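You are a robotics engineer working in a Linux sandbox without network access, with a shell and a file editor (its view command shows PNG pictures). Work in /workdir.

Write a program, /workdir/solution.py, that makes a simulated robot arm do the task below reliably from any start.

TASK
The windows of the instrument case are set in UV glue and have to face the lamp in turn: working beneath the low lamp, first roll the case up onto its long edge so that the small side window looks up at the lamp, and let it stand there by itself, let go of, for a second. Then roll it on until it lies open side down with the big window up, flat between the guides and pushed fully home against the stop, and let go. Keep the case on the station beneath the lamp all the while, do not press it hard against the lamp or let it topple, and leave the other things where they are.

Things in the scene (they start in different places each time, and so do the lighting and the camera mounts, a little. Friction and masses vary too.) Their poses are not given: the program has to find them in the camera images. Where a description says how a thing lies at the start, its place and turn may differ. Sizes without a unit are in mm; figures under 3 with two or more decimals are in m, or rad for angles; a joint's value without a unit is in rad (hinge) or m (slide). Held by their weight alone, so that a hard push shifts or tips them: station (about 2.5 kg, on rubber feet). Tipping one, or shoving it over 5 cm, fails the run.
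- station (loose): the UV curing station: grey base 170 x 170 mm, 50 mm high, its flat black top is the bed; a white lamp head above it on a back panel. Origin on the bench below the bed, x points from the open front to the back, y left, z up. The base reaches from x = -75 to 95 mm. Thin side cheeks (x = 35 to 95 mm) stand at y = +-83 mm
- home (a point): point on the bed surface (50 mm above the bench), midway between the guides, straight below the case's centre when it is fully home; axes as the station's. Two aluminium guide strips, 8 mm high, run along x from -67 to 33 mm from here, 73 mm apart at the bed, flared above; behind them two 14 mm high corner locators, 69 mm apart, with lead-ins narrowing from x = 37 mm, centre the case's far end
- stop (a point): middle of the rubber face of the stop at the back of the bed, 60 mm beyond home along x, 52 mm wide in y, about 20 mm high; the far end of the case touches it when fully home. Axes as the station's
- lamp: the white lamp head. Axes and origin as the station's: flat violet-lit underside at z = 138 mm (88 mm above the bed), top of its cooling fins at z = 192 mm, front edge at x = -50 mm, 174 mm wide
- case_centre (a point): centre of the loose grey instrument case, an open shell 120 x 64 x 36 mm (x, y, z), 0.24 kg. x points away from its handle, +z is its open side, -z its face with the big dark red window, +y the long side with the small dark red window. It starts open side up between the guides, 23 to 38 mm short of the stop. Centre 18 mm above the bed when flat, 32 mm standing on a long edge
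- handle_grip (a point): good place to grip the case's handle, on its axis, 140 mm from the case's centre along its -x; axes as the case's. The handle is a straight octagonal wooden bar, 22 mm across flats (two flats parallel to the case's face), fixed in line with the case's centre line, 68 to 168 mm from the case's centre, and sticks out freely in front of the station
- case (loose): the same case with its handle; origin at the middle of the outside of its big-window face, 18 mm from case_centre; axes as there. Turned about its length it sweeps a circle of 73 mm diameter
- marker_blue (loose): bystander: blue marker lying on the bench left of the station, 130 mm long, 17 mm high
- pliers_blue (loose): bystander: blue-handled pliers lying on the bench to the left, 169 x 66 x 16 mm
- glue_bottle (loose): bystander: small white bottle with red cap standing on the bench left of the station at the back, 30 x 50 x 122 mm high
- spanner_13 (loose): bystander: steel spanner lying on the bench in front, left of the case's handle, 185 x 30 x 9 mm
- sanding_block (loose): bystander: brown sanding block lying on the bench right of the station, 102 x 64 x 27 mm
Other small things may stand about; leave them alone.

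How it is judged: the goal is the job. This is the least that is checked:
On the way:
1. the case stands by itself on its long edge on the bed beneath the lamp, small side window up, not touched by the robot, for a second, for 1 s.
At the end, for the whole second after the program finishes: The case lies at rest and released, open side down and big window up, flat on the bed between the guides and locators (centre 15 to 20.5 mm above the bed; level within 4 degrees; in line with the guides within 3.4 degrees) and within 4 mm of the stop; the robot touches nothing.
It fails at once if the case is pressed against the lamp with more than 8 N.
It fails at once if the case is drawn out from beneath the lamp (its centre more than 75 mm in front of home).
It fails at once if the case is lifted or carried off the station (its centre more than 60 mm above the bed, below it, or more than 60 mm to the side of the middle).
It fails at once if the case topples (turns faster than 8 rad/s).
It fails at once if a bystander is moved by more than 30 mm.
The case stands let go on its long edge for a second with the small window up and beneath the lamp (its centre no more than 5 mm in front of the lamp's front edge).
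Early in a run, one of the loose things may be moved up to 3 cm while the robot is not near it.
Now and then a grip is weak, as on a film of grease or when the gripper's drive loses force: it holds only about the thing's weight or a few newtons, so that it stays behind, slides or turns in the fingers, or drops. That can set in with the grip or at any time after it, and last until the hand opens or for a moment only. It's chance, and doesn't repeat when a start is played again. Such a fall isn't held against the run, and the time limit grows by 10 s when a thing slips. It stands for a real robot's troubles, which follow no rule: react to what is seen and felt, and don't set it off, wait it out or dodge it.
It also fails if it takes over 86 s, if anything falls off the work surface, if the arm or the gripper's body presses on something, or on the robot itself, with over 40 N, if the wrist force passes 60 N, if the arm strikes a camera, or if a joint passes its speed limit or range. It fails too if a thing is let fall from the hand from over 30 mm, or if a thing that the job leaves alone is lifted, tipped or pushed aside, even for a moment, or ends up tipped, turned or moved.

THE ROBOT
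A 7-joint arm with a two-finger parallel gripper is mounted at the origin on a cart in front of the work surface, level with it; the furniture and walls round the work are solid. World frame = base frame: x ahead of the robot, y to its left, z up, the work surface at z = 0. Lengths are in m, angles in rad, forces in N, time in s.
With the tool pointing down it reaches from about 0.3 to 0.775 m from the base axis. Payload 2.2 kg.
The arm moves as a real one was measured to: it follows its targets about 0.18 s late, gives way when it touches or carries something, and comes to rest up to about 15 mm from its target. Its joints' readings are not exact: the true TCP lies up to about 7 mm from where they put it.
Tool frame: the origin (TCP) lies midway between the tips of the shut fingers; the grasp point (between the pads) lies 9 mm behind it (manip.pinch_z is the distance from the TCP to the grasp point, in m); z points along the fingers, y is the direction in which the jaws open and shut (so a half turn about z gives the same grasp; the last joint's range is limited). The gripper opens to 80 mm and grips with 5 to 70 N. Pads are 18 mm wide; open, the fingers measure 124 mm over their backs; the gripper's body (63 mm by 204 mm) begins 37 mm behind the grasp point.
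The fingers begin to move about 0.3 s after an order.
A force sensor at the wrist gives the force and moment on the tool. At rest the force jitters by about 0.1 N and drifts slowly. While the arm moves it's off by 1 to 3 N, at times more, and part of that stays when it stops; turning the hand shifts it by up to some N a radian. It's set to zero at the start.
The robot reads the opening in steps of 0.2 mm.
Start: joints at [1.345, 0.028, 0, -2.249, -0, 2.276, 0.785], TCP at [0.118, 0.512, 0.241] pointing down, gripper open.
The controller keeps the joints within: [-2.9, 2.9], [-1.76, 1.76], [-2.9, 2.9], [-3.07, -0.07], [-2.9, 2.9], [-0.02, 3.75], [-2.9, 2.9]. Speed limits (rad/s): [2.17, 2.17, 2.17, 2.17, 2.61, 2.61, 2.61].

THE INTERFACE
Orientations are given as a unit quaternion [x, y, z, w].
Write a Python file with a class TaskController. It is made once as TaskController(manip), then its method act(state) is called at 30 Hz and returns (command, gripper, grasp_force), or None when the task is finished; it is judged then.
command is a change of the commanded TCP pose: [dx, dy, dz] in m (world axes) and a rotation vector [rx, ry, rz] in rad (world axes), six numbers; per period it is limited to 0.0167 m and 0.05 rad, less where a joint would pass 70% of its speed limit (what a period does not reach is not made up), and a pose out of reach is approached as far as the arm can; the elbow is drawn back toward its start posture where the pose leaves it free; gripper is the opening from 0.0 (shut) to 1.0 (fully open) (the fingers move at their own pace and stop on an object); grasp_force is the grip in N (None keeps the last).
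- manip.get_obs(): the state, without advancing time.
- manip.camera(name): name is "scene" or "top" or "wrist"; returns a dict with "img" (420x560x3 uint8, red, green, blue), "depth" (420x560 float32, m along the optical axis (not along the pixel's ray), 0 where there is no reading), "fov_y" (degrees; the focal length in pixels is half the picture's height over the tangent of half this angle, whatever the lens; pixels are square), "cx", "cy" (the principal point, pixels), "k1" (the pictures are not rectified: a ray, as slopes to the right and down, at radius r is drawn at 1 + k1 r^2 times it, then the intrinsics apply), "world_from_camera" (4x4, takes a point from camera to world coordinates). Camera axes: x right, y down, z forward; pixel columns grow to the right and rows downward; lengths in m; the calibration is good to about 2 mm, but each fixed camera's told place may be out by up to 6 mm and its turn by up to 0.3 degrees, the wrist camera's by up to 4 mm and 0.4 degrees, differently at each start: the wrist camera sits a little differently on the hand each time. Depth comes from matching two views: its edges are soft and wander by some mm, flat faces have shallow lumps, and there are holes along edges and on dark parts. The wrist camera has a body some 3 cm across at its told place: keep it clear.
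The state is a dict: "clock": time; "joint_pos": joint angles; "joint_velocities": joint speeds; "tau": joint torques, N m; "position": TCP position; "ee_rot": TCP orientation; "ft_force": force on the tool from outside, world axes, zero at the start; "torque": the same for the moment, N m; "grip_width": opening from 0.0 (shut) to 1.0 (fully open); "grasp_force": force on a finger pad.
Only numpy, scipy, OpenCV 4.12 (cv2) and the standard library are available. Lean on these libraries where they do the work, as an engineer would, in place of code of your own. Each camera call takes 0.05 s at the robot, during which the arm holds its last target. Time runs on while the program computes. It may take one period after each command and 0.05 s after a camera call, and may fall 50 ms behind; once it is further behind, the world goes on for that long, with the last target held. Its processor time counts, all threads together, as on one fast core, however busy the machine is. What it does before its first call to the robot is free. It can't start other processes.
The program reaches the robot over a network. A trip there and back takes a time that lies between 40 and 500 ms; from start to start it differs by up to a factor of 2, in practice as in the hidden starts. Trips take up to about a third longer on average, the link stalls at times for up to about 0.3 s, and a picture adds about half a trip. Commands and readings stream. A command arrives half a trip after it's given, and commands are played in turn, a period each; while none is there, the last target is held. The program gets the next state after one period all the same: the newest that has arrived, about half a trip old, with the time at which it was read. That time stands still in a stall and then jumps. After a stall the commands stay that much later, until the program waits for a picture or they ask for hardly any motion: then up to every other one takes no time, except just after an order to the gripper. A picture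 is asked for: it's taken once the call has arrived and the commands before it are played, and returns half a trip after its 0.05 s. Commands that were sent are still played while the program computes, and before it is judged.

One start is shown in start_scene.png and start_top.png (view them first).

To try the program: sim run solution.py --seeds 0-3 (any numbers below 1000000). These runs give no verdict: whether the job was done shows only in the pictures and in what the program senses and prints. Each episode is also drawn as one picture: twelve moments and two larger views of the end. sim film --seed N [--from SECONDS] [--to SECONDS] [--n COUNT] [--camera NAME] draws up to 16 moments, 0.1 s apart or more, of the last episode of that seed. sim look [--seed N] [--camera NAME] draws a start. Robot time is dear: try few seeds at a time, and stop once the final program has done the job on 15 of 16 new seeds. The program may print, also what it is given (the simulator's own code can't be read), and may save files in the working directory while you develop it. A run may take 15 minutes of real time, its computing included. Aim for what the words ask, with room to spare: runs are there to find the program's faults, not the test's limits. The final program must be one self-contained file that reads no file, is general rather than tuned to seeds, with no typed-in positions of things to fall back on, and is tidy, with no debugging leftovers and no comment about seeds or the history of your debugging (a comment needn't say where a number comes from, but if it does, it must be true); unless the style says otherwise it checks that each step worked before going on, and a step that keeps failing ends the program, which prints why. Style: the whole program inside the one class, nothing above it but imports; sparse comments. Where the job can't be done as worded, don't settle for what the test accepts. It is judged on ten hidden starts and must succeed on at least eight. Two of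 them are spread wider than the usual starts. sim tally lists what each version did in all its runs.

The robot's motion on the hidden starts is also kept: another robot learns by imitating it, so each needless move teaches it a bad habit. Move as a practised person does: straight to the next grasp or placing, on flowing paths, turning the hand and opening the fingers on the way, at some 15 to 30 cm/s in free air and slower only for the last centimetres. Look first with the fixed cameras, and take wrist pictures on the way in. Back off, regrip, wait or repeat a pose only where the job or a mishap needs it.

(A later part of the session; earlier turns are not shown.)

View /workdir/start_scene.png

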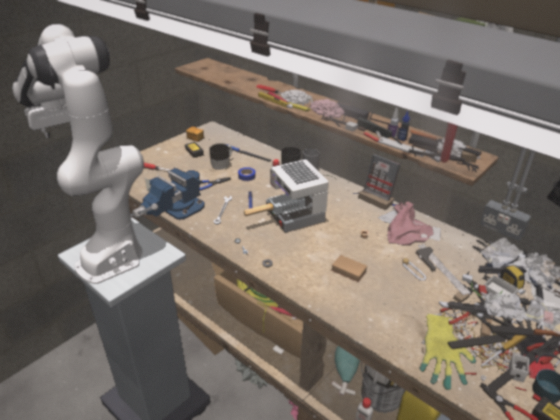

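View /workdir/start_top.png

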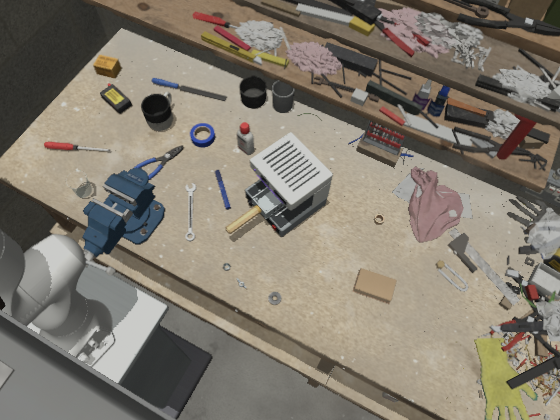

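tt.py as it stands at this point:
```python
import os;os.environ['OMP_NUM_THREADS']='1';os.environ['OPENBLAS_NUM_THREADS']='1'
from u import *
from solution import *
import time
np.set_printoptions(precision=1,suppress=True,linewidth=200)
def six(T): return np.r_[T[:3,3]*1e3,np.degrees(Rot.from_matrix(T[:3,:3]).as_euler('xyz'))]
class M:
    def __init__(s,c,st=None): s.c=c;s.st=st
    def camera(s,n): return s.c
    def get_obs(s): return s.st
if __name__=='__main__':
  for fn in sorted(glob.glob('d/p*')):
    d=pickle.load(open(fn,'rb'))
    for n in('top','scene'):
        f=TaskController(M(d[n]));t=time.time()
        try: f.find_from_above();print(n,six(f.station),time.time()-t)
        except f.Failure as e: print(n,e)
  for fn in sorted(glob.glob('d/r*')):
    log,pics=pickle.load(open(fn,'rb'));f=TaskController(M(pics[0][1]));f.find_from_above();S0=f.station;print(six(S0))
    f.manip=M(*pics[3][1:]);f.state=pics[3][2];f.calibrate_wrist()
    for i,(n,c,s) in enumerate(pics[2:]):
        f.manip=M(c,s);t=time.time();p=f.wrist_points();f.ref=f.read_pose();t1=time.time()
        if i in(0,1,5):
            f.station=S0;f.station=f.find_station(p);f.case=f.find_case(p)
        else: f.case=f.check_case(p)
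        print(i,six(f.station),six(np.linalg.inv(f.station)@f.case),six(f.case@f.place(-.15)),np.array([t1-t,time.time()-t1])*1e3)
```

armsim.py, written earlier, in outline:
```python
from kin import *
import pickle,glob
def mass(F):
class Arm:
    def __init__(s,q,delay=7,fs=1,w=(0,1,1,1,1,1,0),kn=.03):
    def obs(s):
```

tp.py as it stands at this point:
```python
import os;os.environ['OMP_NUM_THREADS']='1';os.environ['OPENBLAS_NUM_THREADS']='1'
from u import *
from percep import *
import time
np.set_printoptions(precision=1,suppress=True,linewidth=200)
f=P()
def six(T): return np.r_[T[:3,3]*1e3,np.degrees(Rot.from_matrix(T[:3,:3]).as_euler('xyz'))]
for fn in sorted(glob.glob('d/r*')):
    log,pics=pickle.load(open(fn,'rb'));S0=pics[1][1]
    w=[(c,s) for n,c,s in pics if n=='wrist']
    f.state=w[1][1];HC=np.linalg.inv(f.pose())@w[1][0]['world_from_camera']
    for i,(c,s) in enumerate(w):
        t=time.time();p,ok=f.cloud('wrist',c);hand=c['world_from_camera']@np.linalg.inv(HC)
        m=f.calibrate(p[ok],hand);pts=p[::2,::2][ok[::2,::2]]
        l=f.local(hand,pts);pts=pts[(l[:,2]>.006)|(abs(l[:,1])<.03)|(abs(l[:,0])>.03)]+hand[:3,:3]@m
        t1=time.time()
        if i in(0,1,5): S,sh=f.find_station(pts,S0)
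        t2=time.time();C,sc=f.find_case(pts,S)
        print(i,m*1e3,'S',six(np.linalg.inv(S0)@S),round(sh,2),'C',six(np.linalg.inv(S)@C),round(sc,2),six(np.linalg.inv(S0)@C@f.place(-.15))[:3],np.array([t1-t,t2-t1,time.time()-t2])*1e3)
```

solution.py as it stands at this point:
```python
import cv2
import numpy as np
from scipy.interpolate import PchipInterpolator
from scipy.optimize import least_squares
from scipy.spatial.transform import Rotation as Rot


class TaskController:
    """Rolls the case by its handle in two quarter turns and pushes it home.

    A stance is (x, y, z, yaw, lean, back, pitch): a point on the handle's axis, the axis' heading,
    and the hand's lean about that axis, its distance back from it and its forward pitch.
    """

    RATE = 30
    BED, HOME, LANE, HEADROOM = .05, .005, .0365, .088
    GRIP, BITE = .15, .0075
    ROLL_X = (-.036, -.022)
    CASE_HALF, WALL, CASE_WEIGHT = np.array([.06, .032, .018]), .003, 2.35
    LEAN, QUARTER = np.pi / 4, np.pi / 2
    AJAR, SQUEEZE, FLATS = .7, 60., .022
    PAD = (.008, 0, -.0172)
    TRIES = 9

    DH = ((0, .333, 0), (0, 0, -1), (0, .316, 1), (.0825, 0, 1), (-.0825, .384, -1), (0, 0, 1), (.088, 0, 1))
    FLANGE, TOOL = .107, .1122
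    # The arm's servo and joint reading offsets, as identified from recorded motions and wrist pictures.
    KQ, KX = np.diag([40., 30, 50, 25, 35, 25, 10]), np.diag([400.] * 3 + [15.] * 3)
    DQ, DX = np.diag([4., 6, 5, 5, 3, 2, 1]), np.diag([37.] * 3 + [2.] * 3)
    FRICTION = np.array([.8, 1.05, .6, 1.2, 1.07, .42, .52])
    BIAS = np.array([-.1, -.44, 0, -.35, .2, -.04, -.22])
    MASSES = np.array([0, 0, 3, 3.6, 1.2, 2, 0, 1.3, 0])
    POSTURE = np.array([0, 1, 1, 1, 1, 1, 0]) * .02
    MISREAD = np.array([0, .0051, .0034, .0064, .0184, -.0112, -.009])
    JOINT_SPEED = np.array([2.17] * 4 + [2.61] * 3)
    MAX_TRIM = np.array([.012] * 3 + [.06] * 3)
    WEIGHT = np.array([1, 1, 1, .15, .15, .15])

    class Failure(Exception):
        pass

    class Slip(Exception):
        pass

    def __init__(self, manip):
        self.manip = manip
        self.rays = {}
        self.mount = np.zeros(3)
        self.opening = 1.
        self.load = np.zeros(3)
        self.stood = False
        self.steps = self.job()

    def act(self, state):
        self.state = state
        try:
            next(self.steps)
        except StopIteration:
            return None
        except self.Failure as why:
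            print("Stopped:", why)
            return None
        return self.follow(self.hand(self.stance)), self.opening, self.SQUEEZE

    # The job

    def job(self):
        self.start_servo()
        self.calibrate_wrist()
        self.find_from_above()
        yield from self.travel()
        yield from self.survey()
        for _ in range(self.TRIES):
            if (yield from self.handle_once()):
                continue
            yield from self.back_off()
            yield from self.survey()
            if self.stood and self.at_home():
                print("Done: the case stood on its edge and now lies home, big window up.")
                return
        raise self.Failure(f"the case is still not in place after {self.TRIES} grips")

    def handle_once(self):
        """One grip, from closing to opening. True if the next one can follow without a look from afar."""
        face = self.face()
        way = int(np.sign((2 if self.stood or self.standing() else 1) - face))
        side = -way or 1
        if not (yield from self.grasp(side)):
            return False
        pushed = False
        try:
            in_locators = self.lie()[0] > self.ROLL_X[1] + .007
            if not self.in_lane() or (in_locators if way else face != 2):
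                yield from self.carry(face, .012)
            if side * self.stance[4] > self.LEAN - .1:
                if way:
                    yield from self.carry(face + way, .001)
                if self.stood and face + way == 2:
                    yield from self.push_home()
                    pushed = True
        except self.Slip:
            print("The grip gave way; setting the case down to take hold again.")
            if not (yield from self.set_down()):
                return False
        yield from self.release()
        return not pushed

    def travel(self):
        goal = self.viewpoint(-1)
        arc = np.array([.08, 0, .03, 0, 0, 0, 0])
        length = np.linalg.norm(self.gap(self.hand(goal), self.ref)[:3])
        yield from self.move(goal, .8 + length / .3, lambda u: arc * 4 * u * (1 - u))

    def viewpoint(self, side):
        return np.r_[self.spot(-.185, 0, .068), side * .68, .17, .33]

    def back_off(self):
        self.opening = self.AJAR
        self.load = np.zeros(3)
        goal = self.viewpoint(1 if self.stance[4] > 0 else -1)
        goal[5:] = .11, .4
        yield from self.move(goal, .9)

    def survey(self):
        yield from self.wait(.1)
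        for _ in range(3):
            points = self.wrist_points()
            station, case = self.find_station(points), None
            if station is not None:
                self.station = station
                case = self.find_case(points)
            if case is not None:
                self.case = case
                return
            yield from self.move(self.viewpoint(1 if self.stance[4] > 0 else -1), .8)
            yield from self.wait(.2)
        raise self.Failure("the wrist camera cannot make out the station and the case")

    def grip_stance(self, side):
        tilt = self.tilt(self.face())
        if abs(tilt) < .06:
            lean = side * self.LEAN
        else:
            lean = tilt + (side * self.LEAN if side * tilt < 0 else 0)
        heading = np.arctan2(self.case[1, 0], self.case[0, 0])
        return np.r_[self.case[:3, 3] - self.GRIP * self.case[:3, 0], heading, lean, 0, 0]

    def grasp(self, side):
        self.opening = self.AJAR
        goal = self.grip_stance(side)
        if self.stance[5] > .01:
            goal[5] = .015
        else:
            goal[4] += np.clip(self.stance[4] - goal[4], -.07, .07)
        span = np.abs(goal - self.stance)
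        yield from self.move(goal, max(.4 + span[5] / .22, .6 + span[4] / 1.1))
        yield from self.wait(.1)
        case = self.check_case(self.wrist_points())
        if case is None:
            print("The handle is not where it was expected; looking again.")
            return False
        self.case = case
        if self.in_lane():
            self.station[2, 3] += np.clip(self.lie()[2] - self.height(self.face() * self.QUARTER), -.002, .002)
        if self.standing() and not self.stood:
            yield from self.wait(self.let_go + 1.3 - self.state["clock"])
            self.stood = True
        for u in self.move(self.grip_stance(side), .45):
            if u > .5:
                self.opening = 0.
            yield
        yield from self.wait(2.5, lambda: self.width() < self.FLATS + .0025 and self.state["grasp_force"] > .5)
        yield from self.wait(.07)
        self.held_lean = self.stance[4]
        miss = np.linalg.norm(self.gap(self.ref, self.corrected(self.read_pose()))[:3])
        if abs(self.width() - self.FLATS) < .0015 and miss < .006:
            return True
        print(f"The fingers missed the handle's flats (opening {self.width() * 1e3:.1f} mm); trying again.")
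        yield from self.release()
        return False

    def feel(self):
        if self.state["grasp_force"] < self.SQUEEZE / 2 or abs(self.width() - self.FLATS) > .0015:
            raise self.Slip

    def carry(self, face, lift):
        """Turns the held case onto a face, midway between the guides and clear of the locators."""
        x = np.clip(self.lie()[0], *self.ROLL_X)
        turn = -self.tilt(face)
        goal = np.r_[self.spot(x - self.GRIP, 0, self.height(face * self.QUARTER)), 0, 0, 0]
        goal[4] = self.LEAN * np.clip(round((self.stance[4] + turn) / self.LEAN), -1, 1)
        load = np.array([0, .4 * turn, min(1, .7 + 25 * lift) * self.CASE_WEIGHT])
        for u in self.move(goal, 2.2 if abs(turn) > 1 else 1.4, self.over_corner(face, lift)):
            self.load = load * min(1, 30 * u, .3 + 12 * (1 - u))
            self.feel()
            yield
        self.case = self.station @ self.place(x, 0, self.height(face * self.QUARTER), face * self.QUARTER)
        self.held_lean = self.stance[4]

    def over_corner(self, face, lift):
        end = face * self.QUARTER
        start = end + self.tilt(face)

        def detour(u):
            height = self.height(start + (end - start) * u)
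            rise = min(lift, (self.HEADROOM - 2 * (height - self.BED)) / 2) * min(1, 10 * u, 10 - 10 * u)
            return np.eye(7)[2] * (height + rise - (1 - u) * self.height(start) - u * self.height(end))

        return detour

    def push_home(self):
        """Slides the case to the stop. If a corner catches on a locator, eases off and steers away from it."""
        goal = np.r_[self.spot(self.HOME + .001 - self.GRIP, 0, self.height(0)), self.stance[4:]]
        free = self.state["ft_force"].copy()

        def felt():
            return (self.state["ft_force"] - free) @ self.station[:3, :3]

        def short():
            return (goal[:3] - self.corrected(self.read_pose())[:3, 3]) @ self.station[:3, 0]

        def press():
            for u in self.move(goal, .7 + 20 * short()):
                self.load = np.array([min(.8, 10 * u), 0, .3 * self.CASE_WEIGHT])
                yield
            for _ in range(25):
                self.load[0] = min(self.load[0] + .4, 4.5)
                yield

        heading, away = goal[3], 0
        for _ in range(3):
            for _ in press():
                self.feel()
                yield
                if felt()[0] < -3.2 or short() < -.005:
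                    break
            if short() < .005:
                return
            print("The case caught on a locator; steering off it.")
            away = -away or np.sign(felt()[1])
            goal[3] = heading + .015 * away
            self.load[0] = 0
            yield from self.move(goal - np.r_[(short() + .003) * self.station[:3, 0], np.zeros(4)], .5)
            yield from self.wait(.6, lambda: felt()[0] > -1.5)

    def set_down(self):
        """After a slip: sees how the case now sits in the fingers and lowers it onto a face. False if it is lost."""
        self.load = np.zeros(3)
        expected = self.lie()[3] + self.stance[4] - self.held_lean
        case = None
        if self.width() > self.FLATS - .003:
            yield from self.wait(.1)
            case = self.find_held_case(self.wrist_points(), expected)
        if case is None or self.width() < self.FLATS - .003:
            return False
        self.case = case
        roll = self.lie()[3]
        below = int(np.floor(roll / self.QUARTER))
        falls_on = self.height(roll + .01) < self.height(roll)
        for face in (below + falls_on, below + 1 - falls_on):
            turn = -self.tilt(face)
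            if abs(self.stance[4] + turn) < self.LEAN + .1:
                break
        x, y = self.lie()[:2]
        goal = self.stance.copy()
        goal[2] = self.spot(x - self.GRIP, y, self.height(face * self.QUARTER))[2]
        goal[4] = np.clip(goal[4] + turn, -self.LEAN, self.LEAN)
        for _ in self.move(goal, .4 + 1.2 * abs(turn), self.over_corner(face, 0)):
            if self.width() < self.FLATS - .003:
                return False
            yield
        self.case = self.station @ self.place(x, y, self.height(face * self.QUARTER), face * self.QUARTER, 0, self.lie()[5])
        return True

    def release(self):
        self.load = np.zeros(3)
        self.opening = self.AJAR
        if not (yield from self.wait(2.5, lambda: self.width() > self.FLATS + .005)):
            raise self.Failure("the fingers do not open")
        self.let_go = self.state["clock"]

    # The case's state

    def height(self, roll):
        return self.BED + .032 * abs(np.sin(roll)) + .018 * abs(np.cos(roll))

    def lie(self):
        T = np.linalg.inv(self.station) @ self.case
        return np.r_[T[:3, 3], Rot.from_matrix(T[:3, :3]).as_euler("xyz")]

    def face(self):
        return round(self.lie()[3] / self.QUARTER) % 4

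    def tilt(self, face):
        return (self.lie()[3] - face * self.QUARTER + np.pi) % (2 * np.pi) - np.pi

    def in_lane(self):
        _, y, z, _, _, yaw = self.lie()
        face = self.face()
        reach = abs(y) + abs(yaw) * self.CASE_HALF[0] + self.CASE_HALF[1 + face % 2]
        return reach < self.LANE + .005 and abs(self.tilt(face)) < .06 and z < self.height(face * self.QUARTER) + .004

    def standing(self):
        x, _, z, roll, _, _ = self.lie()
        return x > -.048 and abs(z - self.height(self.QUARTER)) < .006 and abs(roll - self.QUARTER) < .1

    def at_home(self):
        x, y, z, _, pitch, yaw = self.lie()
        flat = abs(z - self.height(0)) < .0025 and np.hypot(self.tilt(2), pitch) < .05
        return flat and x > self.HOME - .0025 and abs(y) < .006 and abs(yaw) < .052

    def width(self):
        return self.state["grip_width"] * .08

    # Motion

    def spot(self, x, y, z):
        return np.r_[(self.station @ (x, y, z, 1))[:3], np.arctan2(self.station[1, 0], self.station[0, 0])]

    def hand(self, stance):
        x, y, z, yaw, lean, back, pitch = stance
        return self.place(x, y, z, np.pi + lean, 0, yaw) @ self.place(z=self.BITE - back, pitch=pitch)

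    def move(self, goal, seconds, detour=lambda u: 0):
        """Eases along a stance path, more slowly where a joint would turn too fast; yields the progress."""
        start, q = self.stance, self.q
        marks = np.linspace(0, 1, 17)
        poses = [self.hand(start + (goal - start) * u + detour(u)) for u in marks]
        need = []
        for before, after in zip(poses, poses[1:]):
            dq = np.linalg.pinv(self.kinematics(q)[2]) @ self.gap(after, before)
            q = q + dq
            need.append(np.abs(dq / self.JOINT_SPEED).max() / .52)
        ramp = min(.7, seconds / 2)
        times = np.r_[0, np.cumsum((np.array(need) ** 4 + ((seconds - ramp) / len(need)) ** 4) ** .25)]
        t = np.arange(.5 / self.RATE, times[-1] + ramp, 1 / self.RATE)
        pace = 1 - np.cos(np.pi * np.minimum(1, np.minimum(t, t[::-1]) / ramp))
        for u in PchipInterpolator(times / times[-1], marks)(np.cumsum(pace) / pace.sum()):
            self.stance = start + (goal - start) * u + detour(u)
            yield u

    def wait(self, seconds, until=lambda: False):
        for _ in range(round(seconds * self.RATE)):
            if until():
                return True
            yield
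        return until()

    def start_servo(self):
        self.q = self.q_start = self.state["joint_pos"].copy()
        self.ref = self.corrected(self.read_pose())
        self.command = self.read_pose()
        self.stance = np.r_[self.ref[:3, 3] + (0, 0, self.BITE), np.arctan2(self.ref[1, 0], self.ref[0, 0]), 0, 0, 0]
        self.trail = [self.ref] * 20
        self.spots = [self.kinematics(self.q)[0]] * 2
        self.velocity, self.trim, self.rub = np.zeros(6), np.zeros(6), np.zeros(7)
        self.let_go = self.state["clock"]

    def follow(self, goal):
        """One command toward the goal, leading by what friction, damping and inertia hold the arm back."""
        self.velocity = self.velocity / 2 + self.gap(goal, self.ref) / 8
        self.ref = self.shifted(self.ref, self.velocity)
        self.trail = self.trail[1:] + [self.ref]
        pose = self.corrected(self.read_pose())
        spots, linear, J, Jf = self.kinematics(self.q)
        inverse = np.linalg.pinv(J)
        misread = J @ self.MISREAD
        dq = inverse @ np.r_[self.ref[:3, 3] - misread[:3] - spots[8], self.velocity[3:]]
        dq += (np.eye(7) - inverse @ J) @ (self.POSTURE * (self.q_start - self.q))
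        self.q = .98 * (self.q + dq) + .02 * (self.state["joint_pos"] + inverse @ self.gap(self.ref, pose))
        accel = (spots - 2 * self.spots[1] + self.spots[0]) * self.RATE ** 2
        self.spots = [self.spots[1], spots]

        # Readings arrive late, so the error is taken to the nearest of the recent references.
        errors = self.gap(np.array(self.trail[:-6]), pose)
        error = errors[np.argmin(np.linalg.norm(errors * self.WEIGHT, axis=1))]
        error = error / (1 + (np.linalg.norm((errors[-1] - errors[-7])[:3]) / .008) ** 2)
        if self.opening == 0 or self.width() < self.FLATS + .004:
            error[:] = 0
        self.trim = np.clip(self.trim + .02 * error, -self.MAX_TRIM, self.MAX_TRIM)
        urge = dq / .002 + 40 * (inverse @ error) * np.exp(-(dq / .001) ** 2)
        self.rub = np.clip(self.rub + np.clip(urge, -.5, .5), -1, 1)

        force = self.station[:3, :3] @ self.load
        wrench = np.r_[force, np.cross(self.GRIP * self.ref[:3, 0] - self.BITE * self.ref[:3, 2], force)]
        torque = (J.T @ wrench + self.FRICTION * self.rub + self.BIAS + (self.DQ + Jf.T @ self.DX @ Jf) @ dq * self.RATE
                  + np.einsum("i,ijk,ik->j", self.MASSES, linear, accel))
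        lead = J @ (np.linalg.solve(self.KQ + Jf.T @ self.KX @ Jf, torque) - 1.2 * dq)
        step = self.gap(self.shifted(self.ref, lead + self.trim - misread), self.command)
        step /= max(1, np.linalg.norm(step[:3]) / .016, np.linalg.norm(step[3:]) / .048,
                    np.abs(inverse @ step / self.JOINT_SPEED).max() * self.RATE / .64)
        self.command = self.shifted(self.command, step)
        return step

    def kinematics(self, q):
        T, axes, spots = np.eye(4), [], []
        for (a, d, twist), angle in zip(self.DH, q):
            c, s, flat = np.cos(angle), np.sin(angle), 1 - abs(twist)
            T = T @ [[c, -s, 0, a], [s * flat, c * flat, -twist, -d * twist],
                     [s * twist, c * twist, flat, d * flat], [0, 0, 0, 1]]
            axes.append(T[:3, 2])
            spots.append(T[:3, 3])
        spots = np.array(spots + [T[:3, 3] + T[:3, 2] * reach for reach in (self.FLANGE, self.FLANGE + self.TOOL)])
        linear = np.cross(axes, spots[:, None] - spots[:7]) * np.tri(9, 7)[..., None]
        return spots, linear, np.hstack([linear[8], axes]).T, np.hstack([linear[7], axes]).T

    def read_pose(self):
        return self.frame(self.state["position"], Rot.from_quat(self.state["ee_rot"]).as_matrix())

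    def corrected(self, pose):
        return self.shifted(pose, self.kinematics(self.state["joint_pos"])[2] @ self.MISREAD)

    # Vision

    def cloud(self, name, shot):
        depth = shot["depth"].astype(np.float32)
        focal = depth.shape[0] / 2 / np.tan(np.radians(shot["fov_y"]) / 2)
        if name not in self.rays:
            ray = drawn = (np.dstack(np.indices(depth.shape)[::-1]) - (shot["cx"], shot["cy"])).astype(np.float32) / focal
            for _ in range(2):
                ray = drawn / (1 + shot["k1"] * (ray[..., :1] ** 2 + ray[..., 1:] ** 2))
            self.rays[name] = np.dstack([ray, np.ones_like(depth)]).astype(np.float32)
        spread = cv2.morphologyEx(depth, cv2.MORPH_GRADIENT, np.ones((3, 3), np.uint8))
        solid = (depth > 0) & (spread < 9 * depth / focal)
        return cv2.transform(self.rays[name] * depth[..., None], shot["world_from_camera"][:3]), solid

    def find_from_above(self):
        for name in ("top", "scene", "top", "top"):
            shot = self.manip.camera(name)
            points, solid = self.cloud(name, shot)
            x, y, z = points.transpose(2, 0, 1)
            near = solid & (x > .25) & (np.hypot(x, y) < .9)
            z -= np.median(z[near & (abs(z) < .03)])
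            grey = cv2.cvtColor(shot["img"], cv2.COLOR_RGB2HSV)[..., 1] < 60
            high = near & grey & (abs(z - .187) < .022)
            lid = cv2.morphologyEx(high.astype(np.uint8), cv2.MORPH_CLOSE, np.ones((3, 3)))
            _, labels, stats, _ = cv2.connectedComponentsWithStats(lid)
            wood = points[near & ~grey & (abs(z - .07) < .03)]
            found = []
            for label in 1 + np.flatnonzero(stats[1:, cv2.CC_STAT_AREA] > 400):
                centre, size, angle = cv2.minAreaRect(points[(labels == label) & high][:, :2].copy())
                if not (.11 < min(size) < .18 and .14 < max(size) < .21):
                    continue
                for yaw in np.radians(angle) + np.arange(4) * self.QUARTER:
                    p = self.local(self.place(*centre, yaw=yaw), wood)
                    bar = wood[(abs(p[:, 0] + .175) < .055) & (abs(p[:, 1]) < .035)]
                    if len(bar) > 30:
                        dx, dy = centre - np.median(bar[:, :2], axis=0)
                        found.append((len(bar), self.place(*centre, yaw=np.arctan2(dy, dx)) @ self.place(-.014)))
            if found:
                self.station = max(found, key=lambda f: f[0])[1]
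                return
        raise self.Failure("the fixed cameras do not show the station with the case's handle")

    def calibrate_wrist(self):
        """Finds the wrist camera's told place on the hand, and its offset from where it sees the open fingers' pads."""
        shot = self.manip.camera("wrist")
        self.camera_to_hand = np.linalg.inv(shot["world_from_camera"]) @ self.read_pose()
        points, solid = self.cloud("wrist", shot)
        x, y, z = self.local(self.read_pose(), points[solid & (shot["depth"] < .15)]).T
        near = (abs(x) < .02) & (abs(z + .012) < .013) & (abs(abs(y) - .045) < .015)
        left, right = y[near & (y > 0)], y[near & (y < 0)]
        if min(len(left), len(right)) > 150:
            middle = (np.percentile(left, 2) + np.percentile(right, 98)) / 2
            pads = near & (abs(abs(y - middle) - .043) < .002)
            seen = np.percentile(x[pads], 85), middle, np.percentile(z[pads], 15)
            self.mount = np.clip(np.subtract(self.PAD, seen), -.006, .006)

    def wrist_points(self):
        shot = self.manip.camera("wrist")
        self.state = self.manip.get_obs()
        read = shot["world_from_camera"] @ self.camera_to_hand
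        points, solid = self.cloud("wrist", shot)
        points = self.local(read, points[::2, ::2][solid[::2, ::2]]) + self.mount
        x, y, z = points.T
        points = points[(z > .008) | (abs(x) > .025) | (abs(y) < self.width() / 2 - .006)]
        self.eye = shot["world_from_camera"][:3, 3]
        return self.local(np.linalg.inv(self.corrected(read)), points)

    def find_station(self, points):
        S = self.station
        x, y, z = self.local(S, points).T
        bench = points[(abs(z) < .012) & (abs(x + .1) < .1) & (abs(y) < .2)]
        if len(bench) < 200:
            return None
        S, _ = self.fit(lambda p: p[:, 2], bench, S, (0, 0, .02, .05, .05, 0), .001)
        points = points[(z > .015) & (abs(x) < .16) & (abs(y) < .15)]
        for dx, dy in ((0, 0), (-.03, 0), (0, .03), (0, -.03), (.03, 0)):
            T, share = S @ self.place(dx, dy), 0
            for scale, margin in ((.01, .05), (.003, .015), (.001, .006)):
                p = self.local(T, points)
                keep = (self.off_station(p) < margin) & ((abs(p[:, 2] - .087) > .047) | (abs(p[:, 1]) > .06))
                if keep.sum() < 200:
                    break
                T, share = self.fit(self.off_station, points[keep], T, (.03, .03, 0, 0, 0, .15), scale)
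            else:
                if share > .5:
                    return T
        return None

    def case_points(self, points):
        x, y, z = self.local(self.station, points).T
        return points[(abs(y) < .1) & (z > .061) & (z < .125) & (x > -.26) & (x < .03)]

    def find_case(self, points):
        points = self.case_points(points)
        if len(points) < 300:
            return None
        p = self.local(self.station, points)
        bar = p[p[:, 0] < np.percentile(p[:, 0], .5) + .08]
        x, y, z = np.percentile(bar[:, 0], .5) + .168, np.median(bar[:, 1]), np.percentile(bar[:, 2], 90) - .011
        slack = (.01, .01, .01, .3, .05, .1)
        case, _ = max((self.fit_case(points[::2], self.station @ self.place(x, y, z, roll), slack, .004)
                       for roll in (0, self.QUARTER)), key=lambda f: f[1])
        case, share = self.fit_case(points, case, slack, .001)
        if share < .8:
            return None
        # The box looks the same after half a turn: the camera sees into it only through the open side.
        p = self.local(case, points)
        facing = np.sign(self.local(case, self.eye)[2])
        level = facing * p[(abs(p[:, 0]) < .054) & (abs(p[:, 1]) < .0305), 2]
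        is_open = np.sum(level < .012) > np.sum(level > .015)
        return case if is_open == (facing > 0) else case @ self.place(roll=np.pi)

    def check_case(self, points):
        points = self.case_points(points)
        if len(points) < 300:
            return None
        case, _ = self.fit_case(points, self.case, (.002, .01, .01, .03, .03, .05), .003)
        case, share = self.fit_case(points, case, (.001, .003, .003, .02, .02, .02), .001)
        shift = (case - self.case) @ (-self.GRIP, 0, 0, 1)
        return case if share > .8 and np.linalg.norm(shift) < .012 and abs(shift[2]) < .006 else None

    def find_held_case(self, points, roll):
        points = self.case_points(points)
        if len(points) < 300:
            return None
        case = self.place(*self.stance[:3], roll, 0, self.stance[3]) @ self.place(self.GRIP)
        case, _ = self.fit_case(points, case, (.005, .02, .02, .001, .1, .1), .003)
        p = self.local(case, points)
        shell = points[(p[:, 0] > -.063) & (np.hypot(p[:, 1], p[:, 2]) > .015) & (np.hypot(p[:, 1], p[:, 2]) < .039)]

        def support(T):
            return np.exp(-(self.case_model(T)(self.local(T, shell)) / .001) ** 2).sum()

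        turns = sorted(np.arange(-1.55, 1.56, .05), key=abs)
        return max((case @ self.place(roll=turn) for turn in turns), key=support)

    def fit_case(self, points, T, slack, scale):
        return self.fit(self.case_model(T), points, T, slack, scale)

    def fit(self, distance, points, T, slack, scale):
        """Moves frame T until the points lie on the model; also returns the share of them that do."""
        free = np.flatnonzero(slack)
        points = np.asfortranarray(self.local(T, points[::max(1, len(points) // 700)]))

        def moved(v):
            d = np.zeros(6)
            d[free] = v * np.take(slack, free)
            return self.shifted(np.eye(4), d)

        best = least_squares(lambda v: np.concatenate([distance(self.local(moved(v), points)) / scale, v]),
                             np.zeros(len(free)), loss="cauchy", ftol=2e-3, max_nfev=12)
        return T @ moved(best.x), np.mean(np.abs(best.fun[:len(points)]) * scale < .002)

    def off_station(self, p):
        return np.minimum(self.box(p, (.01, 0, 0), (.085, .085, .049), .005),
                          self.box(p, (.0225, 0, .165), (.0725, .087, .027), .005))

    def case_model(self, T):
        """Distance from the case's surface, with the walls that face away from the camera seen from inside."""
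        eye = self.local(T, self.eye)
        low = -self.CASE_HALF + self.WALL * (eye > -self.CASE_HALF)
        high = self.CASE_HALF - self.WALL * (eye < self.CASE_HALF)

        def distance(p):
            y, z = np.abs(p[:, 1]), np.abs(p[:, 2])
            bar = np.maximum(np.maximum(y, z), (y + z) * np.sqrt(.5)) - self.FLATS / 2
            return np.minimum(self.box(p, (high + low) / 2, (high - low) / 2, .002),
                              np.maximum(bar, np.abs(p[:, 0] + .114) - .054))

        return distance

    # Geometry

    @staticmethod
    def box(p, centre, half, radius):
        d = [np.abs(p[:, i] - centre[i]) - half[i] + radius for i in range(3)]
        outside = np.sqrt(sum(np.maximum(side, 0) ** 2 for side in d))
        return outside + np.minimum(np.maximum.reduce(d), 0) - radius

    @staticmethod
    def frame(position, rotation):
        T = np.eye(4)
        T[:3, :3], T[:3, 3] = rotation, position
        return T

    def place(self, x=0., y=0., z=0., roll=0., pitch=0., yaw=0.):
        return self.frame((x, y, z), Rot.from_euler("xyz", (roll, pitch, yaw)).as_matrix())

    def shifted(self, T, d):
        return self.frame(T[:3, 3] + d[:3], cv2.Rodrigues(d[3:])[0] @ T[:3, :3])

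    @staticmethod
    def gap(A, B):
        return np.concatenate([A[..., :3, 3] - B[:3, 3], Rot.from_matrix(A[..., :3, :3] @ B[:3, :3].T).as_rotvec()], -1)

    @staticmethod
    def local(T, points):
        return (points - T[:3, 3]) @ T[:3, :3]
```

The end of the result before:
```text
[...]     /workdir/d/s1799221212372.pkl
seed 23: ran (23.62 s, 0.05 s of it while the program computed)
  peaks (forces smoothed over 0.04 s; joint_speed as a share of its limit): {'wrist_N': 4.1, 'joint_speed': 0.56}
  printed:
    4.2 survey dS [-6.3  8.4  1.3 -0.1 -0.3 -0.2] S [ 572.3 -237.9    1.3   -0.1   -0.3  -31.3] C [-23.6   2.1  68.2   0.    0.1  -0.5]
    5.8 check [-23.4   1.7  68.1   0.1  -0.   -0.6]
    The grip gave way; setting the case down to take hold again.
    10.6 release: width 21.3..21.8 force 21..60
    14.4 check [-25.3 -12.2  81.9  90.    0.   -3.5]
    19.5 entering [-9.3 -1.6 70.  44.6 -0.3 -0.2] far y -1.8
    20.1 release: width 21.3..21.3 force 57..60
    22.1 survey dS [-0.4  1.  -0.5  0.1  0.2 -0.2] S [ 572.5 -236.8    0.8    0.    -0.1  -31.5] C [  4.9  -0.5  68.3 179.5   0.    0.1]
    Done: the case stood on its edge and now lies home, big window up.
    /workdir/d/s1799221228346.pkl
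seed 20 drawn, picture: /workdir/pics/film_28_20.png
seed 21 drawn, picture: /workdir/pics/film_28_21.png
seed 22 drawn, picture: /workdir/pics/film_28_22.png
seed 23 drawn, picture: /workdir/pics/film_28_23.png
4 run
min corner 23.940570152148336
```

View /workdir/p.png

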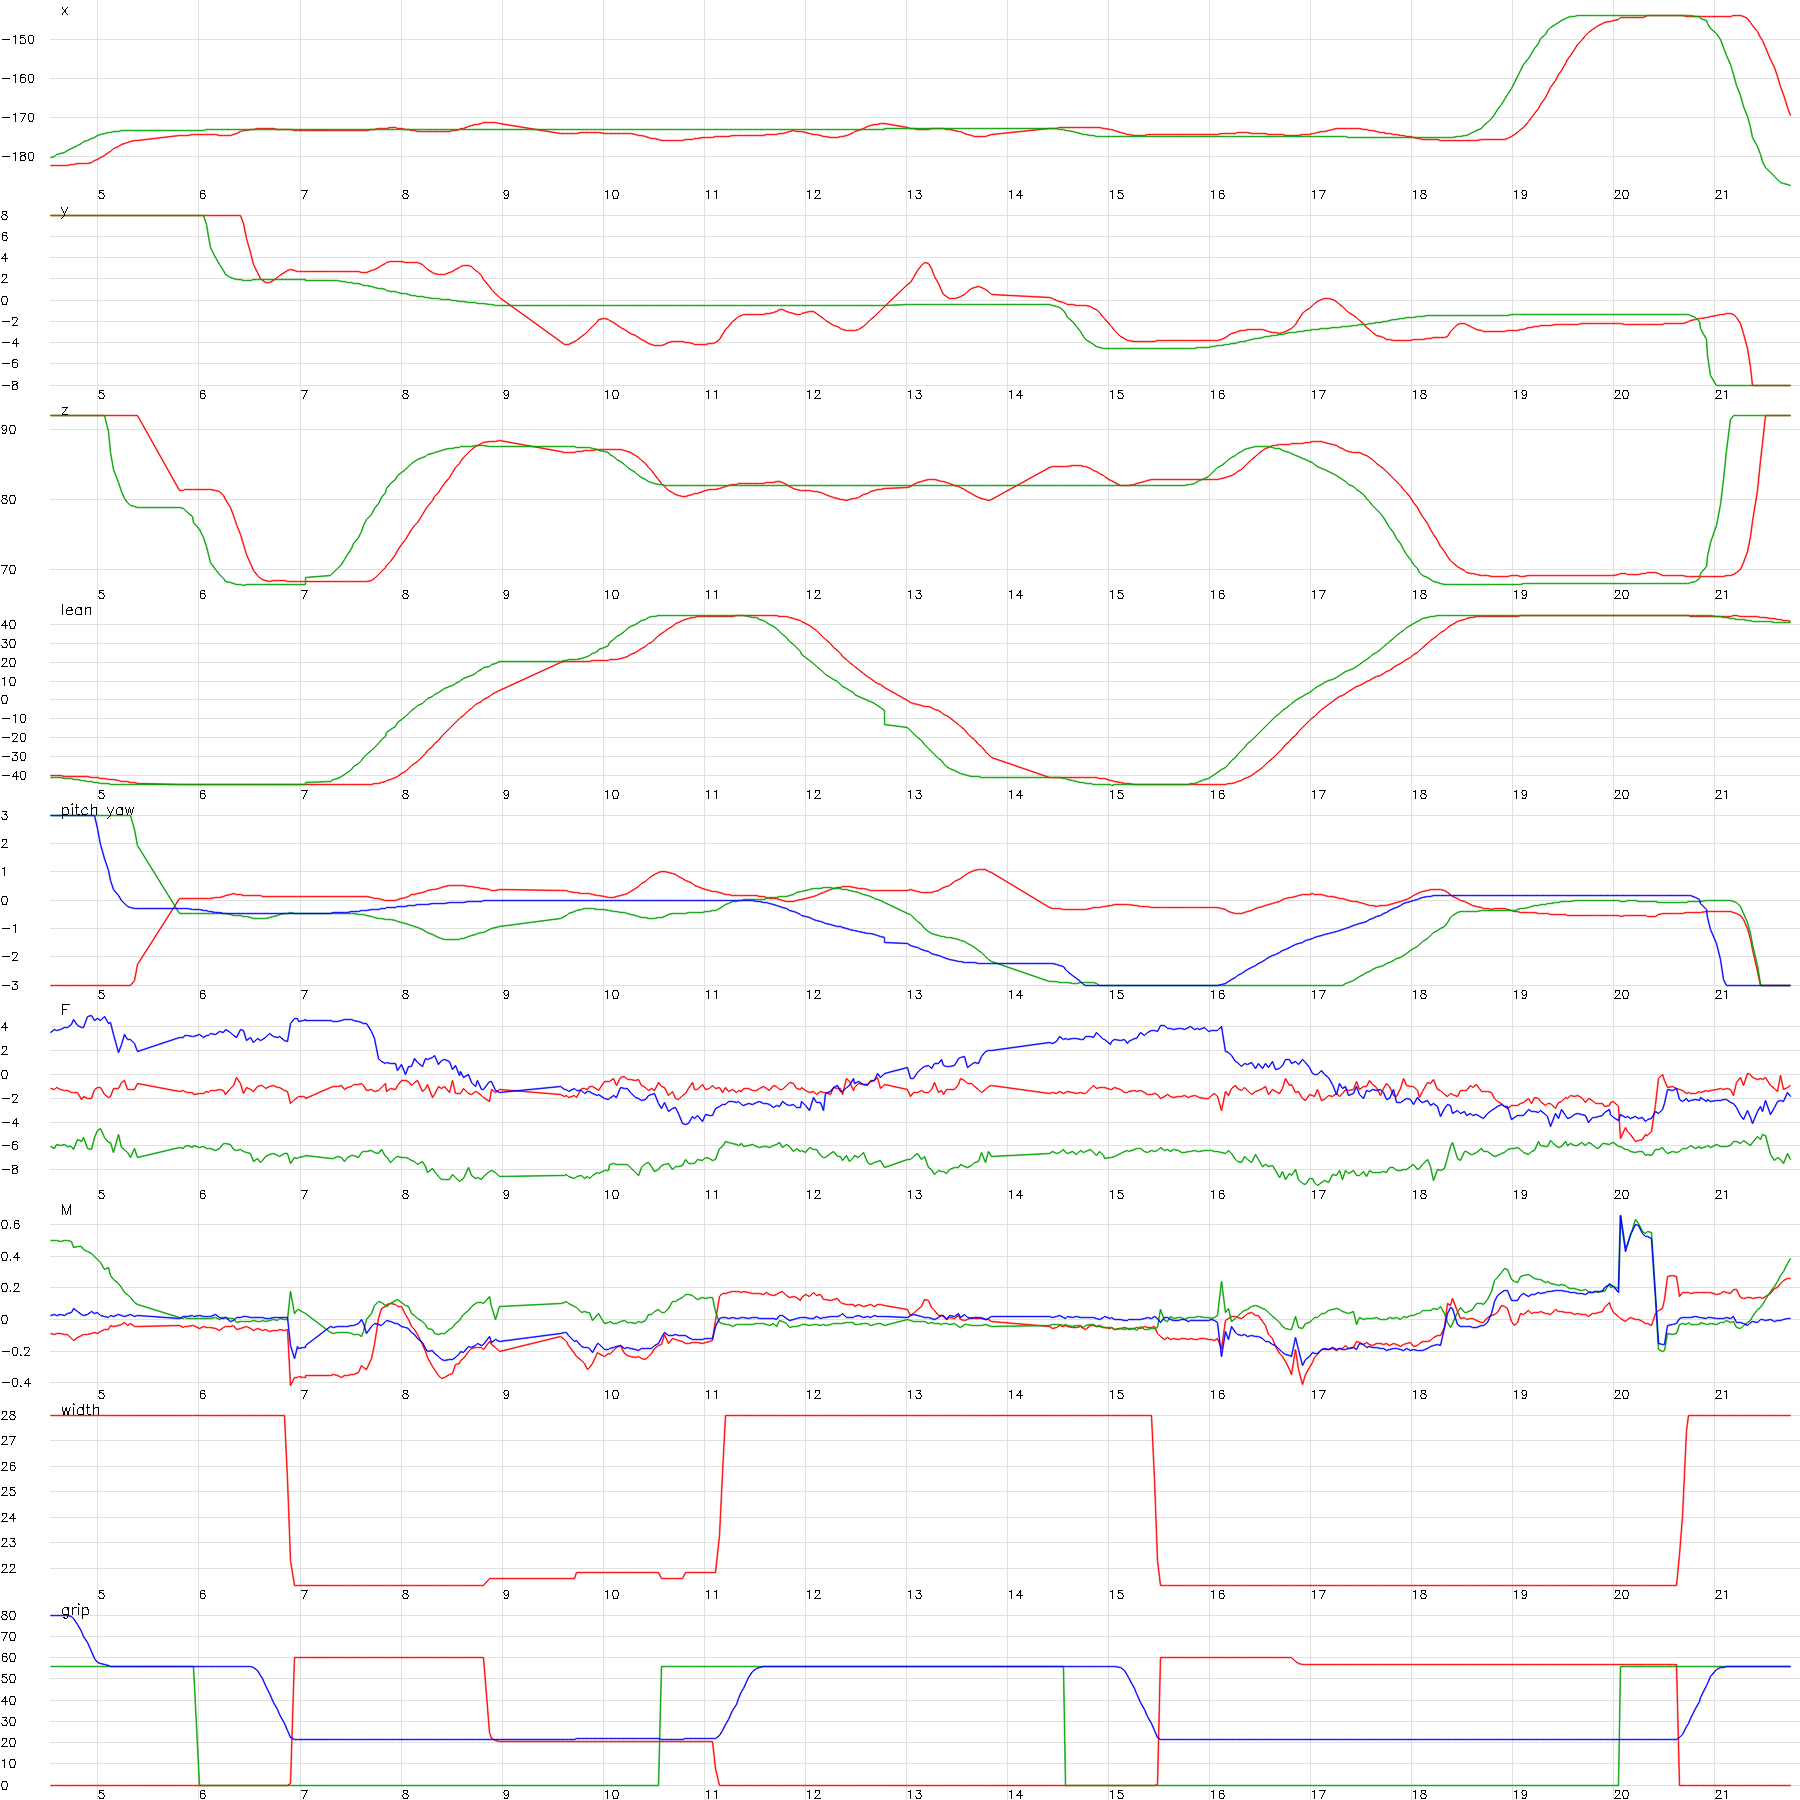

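```bash
cd /workdir; python3 - <<'E'
exec(open('ed.py').read())
rep("        self.state = state\n        try:","        self.state = state\n        self.force += .4 * (state[\"ft_force\"] - self.force)\n        try:")
rep("        self.load = np.zeros(3)\n        self.stood","        self.force, self.load = np.zeros(3), np.zeros(3)\n        self.stood")
rep('free = self.state["ft_force"].copy()','free = self.force.copy()')
rep('(self.state["ft_force"] - free)','(self.force - free)')
rep("        def press():",'''        def blocked():
            speed = self.kinematics(self.state["joint_pos"])[2][:3] @ self.state["joint_velocities"]
            return felt()[0] < -3 and speed @ self.station[:3, 0] < .01

        def press():''')
rep("if felt()[0] < -3.2 or short()","if blocked() or short()")
rep('''            grey = cv2.cvtColor(shot["img"], cv2.COLOR_RGB2HSV)[..., 1] < 60\n''','')
rep("near & grey & (","near & (")
rep("wood = points[near & ~grey & (abs(z - .07) < .03)]","low = points[near & (abs(z - .07) < .025)]")
rep("yaw=yaw), wood)\n                    bar = wood[","yaw=yaw), low)\n                    bar = low[")
rep("                    if len(bar) > 30:","                    if len(bar) > 30 and np.cos(yaw - np.arctan2(centre[1], centre[0])) > .5:")
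save()
E
cat > tc.py <<'E'
from tt import *
for fn in sorted(glob.glob('d/s*')):
    log,pics,S=pickle.load(open(fn,'rb'))
    f=TaskController(M(pics[1][1]));f.find_from_above();e=six(np.linalg.inv(f.station)@S)
    p,ok=f.cloud('top',pics[1][1]);p=p[ok];p[:,2]-=np.median(p[(abs(p[:,2])<.03)&(p[:,0]>.25)&(np.hypot(p[:,0],p[:,1])<.9),2]);l=f.local(S,p)
    k=(p[:,2]>.03)&(p[:,0]>.19)&(p[:,0]<.85)&(abs(p[:,1])<.7)&~((abs(l[:,1])<.12)&(l[:,0]>-.1)&(l[:,0]<.14))&~((abs(l[:,1])<.045)&(l[:,0]>-.23)&(l[:,0]<0))&~((p[:,1]>.3)&(p[:,2]>.17));p=p[k]
    best=(9,);cam=9;corner=9
    for l in log[::3]:
        f.state=l[0];H=f.corrected(f.read_pose());q=f.local(H,p)
        d=np.minimum(f.box(q,(0,0,-.092),(.032,.102,.046),.005),f.box(q,(0,0,-.02),(.01,.062,.022),.002));sp=f.kinematics(l[0]['joint_pos'])[0]
        for s_ in(sp[4],sp[6],sp[7],(sp[6]+sp[7])/2): d=np.minimum(d,np.linalg.norm(p-s_,axis=1)-.065)
        i=np.argsort(d)[3];best=min(best,(d[i],l[0]['clock'],tuple(p[i].round(2))))
        c=f.local(S,(H@[.079,.0163,-.092,1])[None,:3]);cam=min(cam,f.off_station(c)[0]-.015)
        corner=min(corner,min((np.linalg.inv(S)@H@[0,y,-.0462,1])[2] for y in(.102,-.102)))
    print(fn[-10:],e[[0,1,5]],'clear %.0f at %.1f'%(best[0]*1e3,best[1]),np.array(best[2])*1e3,'cam %.0f corner %.1f'%(cam*1e3,corner*1e3))
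E
python3 tc.py
cat > tw.py <<'E'
import os;os.environ['OMP_NUM_THREADS']='1';os.environ['OPENBLAS_NUM_THREADS']='1'
from armsim import *
from solution import TaskController as B
from multiprocessing import Pool
np.set_printoptions(precision=2,suppress=True,linewidth=200)
def run(x,y,yaw):
    class C(B):
        def calibrate_wrist(s):pass
        def find_from_above(s): s.station=s.place(x,y,yaw=np.radians(yaw));s.case=s.station@s.place(-.033,0,.068)
        def wrist_points(s):pass
        def find_station(s,p):return s.station
        def find_case(s,p):return s.case
        def check_case(s,p):return s.case
        def push_home(s):
            yield from super().push_home();s.case=s.station@s.place(.005,0,.068,np.pi)
    c=C(None);a=Arm(q0.copy(),kn=.02);w=.08;G=[1.]*16;Q=[];V=[];E=[];cor=9
    while a.t<60:
        o=a.obs();w+=np.clip(max(G.pop(0)*.08,.0213)-w,-.0033,.0033);o['grip_width']=w/.08;o['grasp_force']=60.*(w<.022)
        r=c.act(o)
        if r is None:break
        q=a.qd.copy();a.step(r[0]);G.append(r[1]);Q.append(a.q.copy());V.append((a.qd-q)*30/c.JOINT_SPEED)
        H=c.corrected(c.read_pose());cor=min(cor,min((H@[0,y_,-.0462,1])[2] for y_ in(.102,-.102)))
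        e=c.gap(np.array(c.trail),H);E.append(np.linalg.norm(e[np.argmin(np.linalg.norm(e*c.WEIGHT,axis=1)),:3])*(w>.03 and c.stance[5]<.02))
    return f'{x,y,yaw} t={a.t:.1f} vmax {np.abs(V).max():.2f} err {max(E)*1e3:.1f} corner {cor*1e3:.1f}\n  {np.min(Q,0)} {np.max(Q,0)}'
for r in Pool(4).starmap(run,[(.56,-.29,-28),(.48,-.2,-22),(.48,-.2,-45),(.48,-.38,-10),(.48,-.38,-50),(.65,-.4,-10),(.65,-.4,-50),(.65,-.15,-50),(.6,-.15,-5),(.46,-.26,-30)]):print(r)
E
python3 tw.py | grep -v Done
```

```text
672758.pkl [ 1.6 13.5  3. ] clear 58 at 3.2 [350.  60. 140.] cam 7 corner 21.0
020697.pkl [-2.9  6.1  2.2] clear 76 at 3.2 [360.  80. 140.] cam 6 corner 24.4
021814.pkl [ 2.2 13.4  3.1] clear 63 at 3.2 [350.  50. 140.] cam 7 corner 23.4
282573.pkl [-3.7  5.   2.8] clear 69 at 3.6 [360.  60. 140.] cam 7 corner 23.6
284095.pkl [-1.   2.8  1.9] clear 64 at 3.8 [360.  60. 140.] cam 8 corner 25.0
293660.pkl [ 5.8 11.8  2.5] clear 40 at 6.6 [380.  40. 110.] cam 10 corner 25.1
413049.pkl [-5.7  1.3  3.4] clear 78 at 3.2 [360. 100. 140.] cam 9 corner 24.3
455145.pkl [ 0.7 10.2  0.2] clear 50 at 4.9 [390.  30. 100.] cam 8 corner 25.5
457217.pkl [10.   2.5  1. ] clear 87 at 3.4 [410.  90. 110.] cam 9 corner 24.5
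519252.pkl [0.1 6.4 0.5] clear 88 at 2.9 [350. 110. 140.] cam 3 corner 22.8
566479.pkl [ 6.1  3.5 -1.2] clear 78 at 2.9 [350. 100. 140.] cam 8 corner 24.9
120353.pkl [ 4.3 12.3 -1. ] clear 57 at 3.6 [350.  30. 130.] cam 10 corner 22.6
425562.pkl [ 5.1 -0.7  1.8] clear 56 at 4.8 [400.  40. 100.] cam 9 corner 23.7
741965.pkl [3.1 5.  0.5] clear 66 at 3.6 [350.  30. 130.] cam 9 corner 23.6
002153.pkl [-5.3  9.3 -0.1] clear 74 at 5.5 [390.  30. 100.] cam 10 corner 23.6
208105.pkl [-1.9 11.  -0.2] clear 57 at 3.6 [350.  30. 130.] cam 8 corner 23.6
208547.pkl [-1.2 -2.2  2.7] clear 56 at 4.7 [400.  40. 100.] cam 9 corner 24.2
212372.pkl [1.9 5.  0.6] clear 66 at 3.6 [350.  30. 130.] cam 8 corner 23.6
228346.pkl [-6.7  9.5 -0.4] clear 74 at 5.4 [390.  30. 100.] cam 10 corner 23.9
(0.56, -0.29, -28) t=19.1 vmax 0.55 err 5.9 corner 22.3
  [-1.07 -0.52 -0.29 -2.8  -1.02  2.22 -0.44] [ 1.34  0.47  0.29 -2.25  1.22  2.79  1.89]
(0.48, -0.2, -22) t=20.5 vmax 0.64 err 6.3 corner 23.0
  [-0.79 -0.6  -0.37 -2.92 -1.08  2.18 -0.55] [ 1.34  0.26  0.12 -2.25  1.16  2.93  2.03]
(0.48, -0.2, -45) t=21.2 vmax 0.79 err 6.1 corner 22.7
  [-0.43 -0.38 -0.25 -3.02 -0.67  1.92 -0.55] [ 1.34  0.33  0.02 -2.25  1.94  2.97  2.12]
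(0.48, -0.38, -10) t=20.7 vmax 0.59 err 5.7 corner 23.1
  [-1.41 -1.02 -0.4  -3.17 -1.8   1.94 -0.49] [ 1.34  0.61  0.36 -1.97  0.62  2.94  1.91]
(0.48, -0.38, -50) t=19.6 vmax 0.58 err 6.1 corner 22.2
  [-1.08 -0.55 -0.27 -2.8  -0.84  2.07 -0.47] [ 1.34  0.42  0.24 -2.25  1.54  2.83  1.96]
(0.65, -0.4, -10) t=18.9 vmax 0.48 err 4.5 corner 23.0
  [-1.23 -0.62 -0.64 -2.88 -1.43  1.82 -0.22] [ 1.34  0.93  0.39 -1.41  0.6   2.74  1.65]
(0.65, -0.4, -50) t=18.7 vmax 0.53 err 7.3 corner 22.6
  [-1.3  -0.38 -0.33 -2.65 -0.73  1.9  -0.3 ] [ 1.34  0.8   0.74 -1.64  1.49  2.86  1.74]
(0.65, -0.15, -50) t=19.9 vmax 0.61 err 7.9 corner 22.9
  [-1.29 -0.18 -0.34 -2.78 -0.56  1.71  0.5 ] [ 1.34  0.96  1.18 -1.56  0.89  3.73  1.95]
(0.6, -0.15, -5) t=19.0 vmax 0.56 err 5.6 corner 22.2
  [-0.91 -0.48 -0.26 -2.8  -1.24  2.16 -0.46] [ 1.34  0.49  0.27 -2.2   0.99  2.82  1.88]
(0.46, -0.26, -30) t=20.6 vmax 0.64 err 5.8 corner 22.8
  [-0.91 -0.63 -0.3  -2.9  -1.05  2.17 -0.55] [ 1.34  0.28  0.07 -2.25  1.2   2.92  2.02]
```

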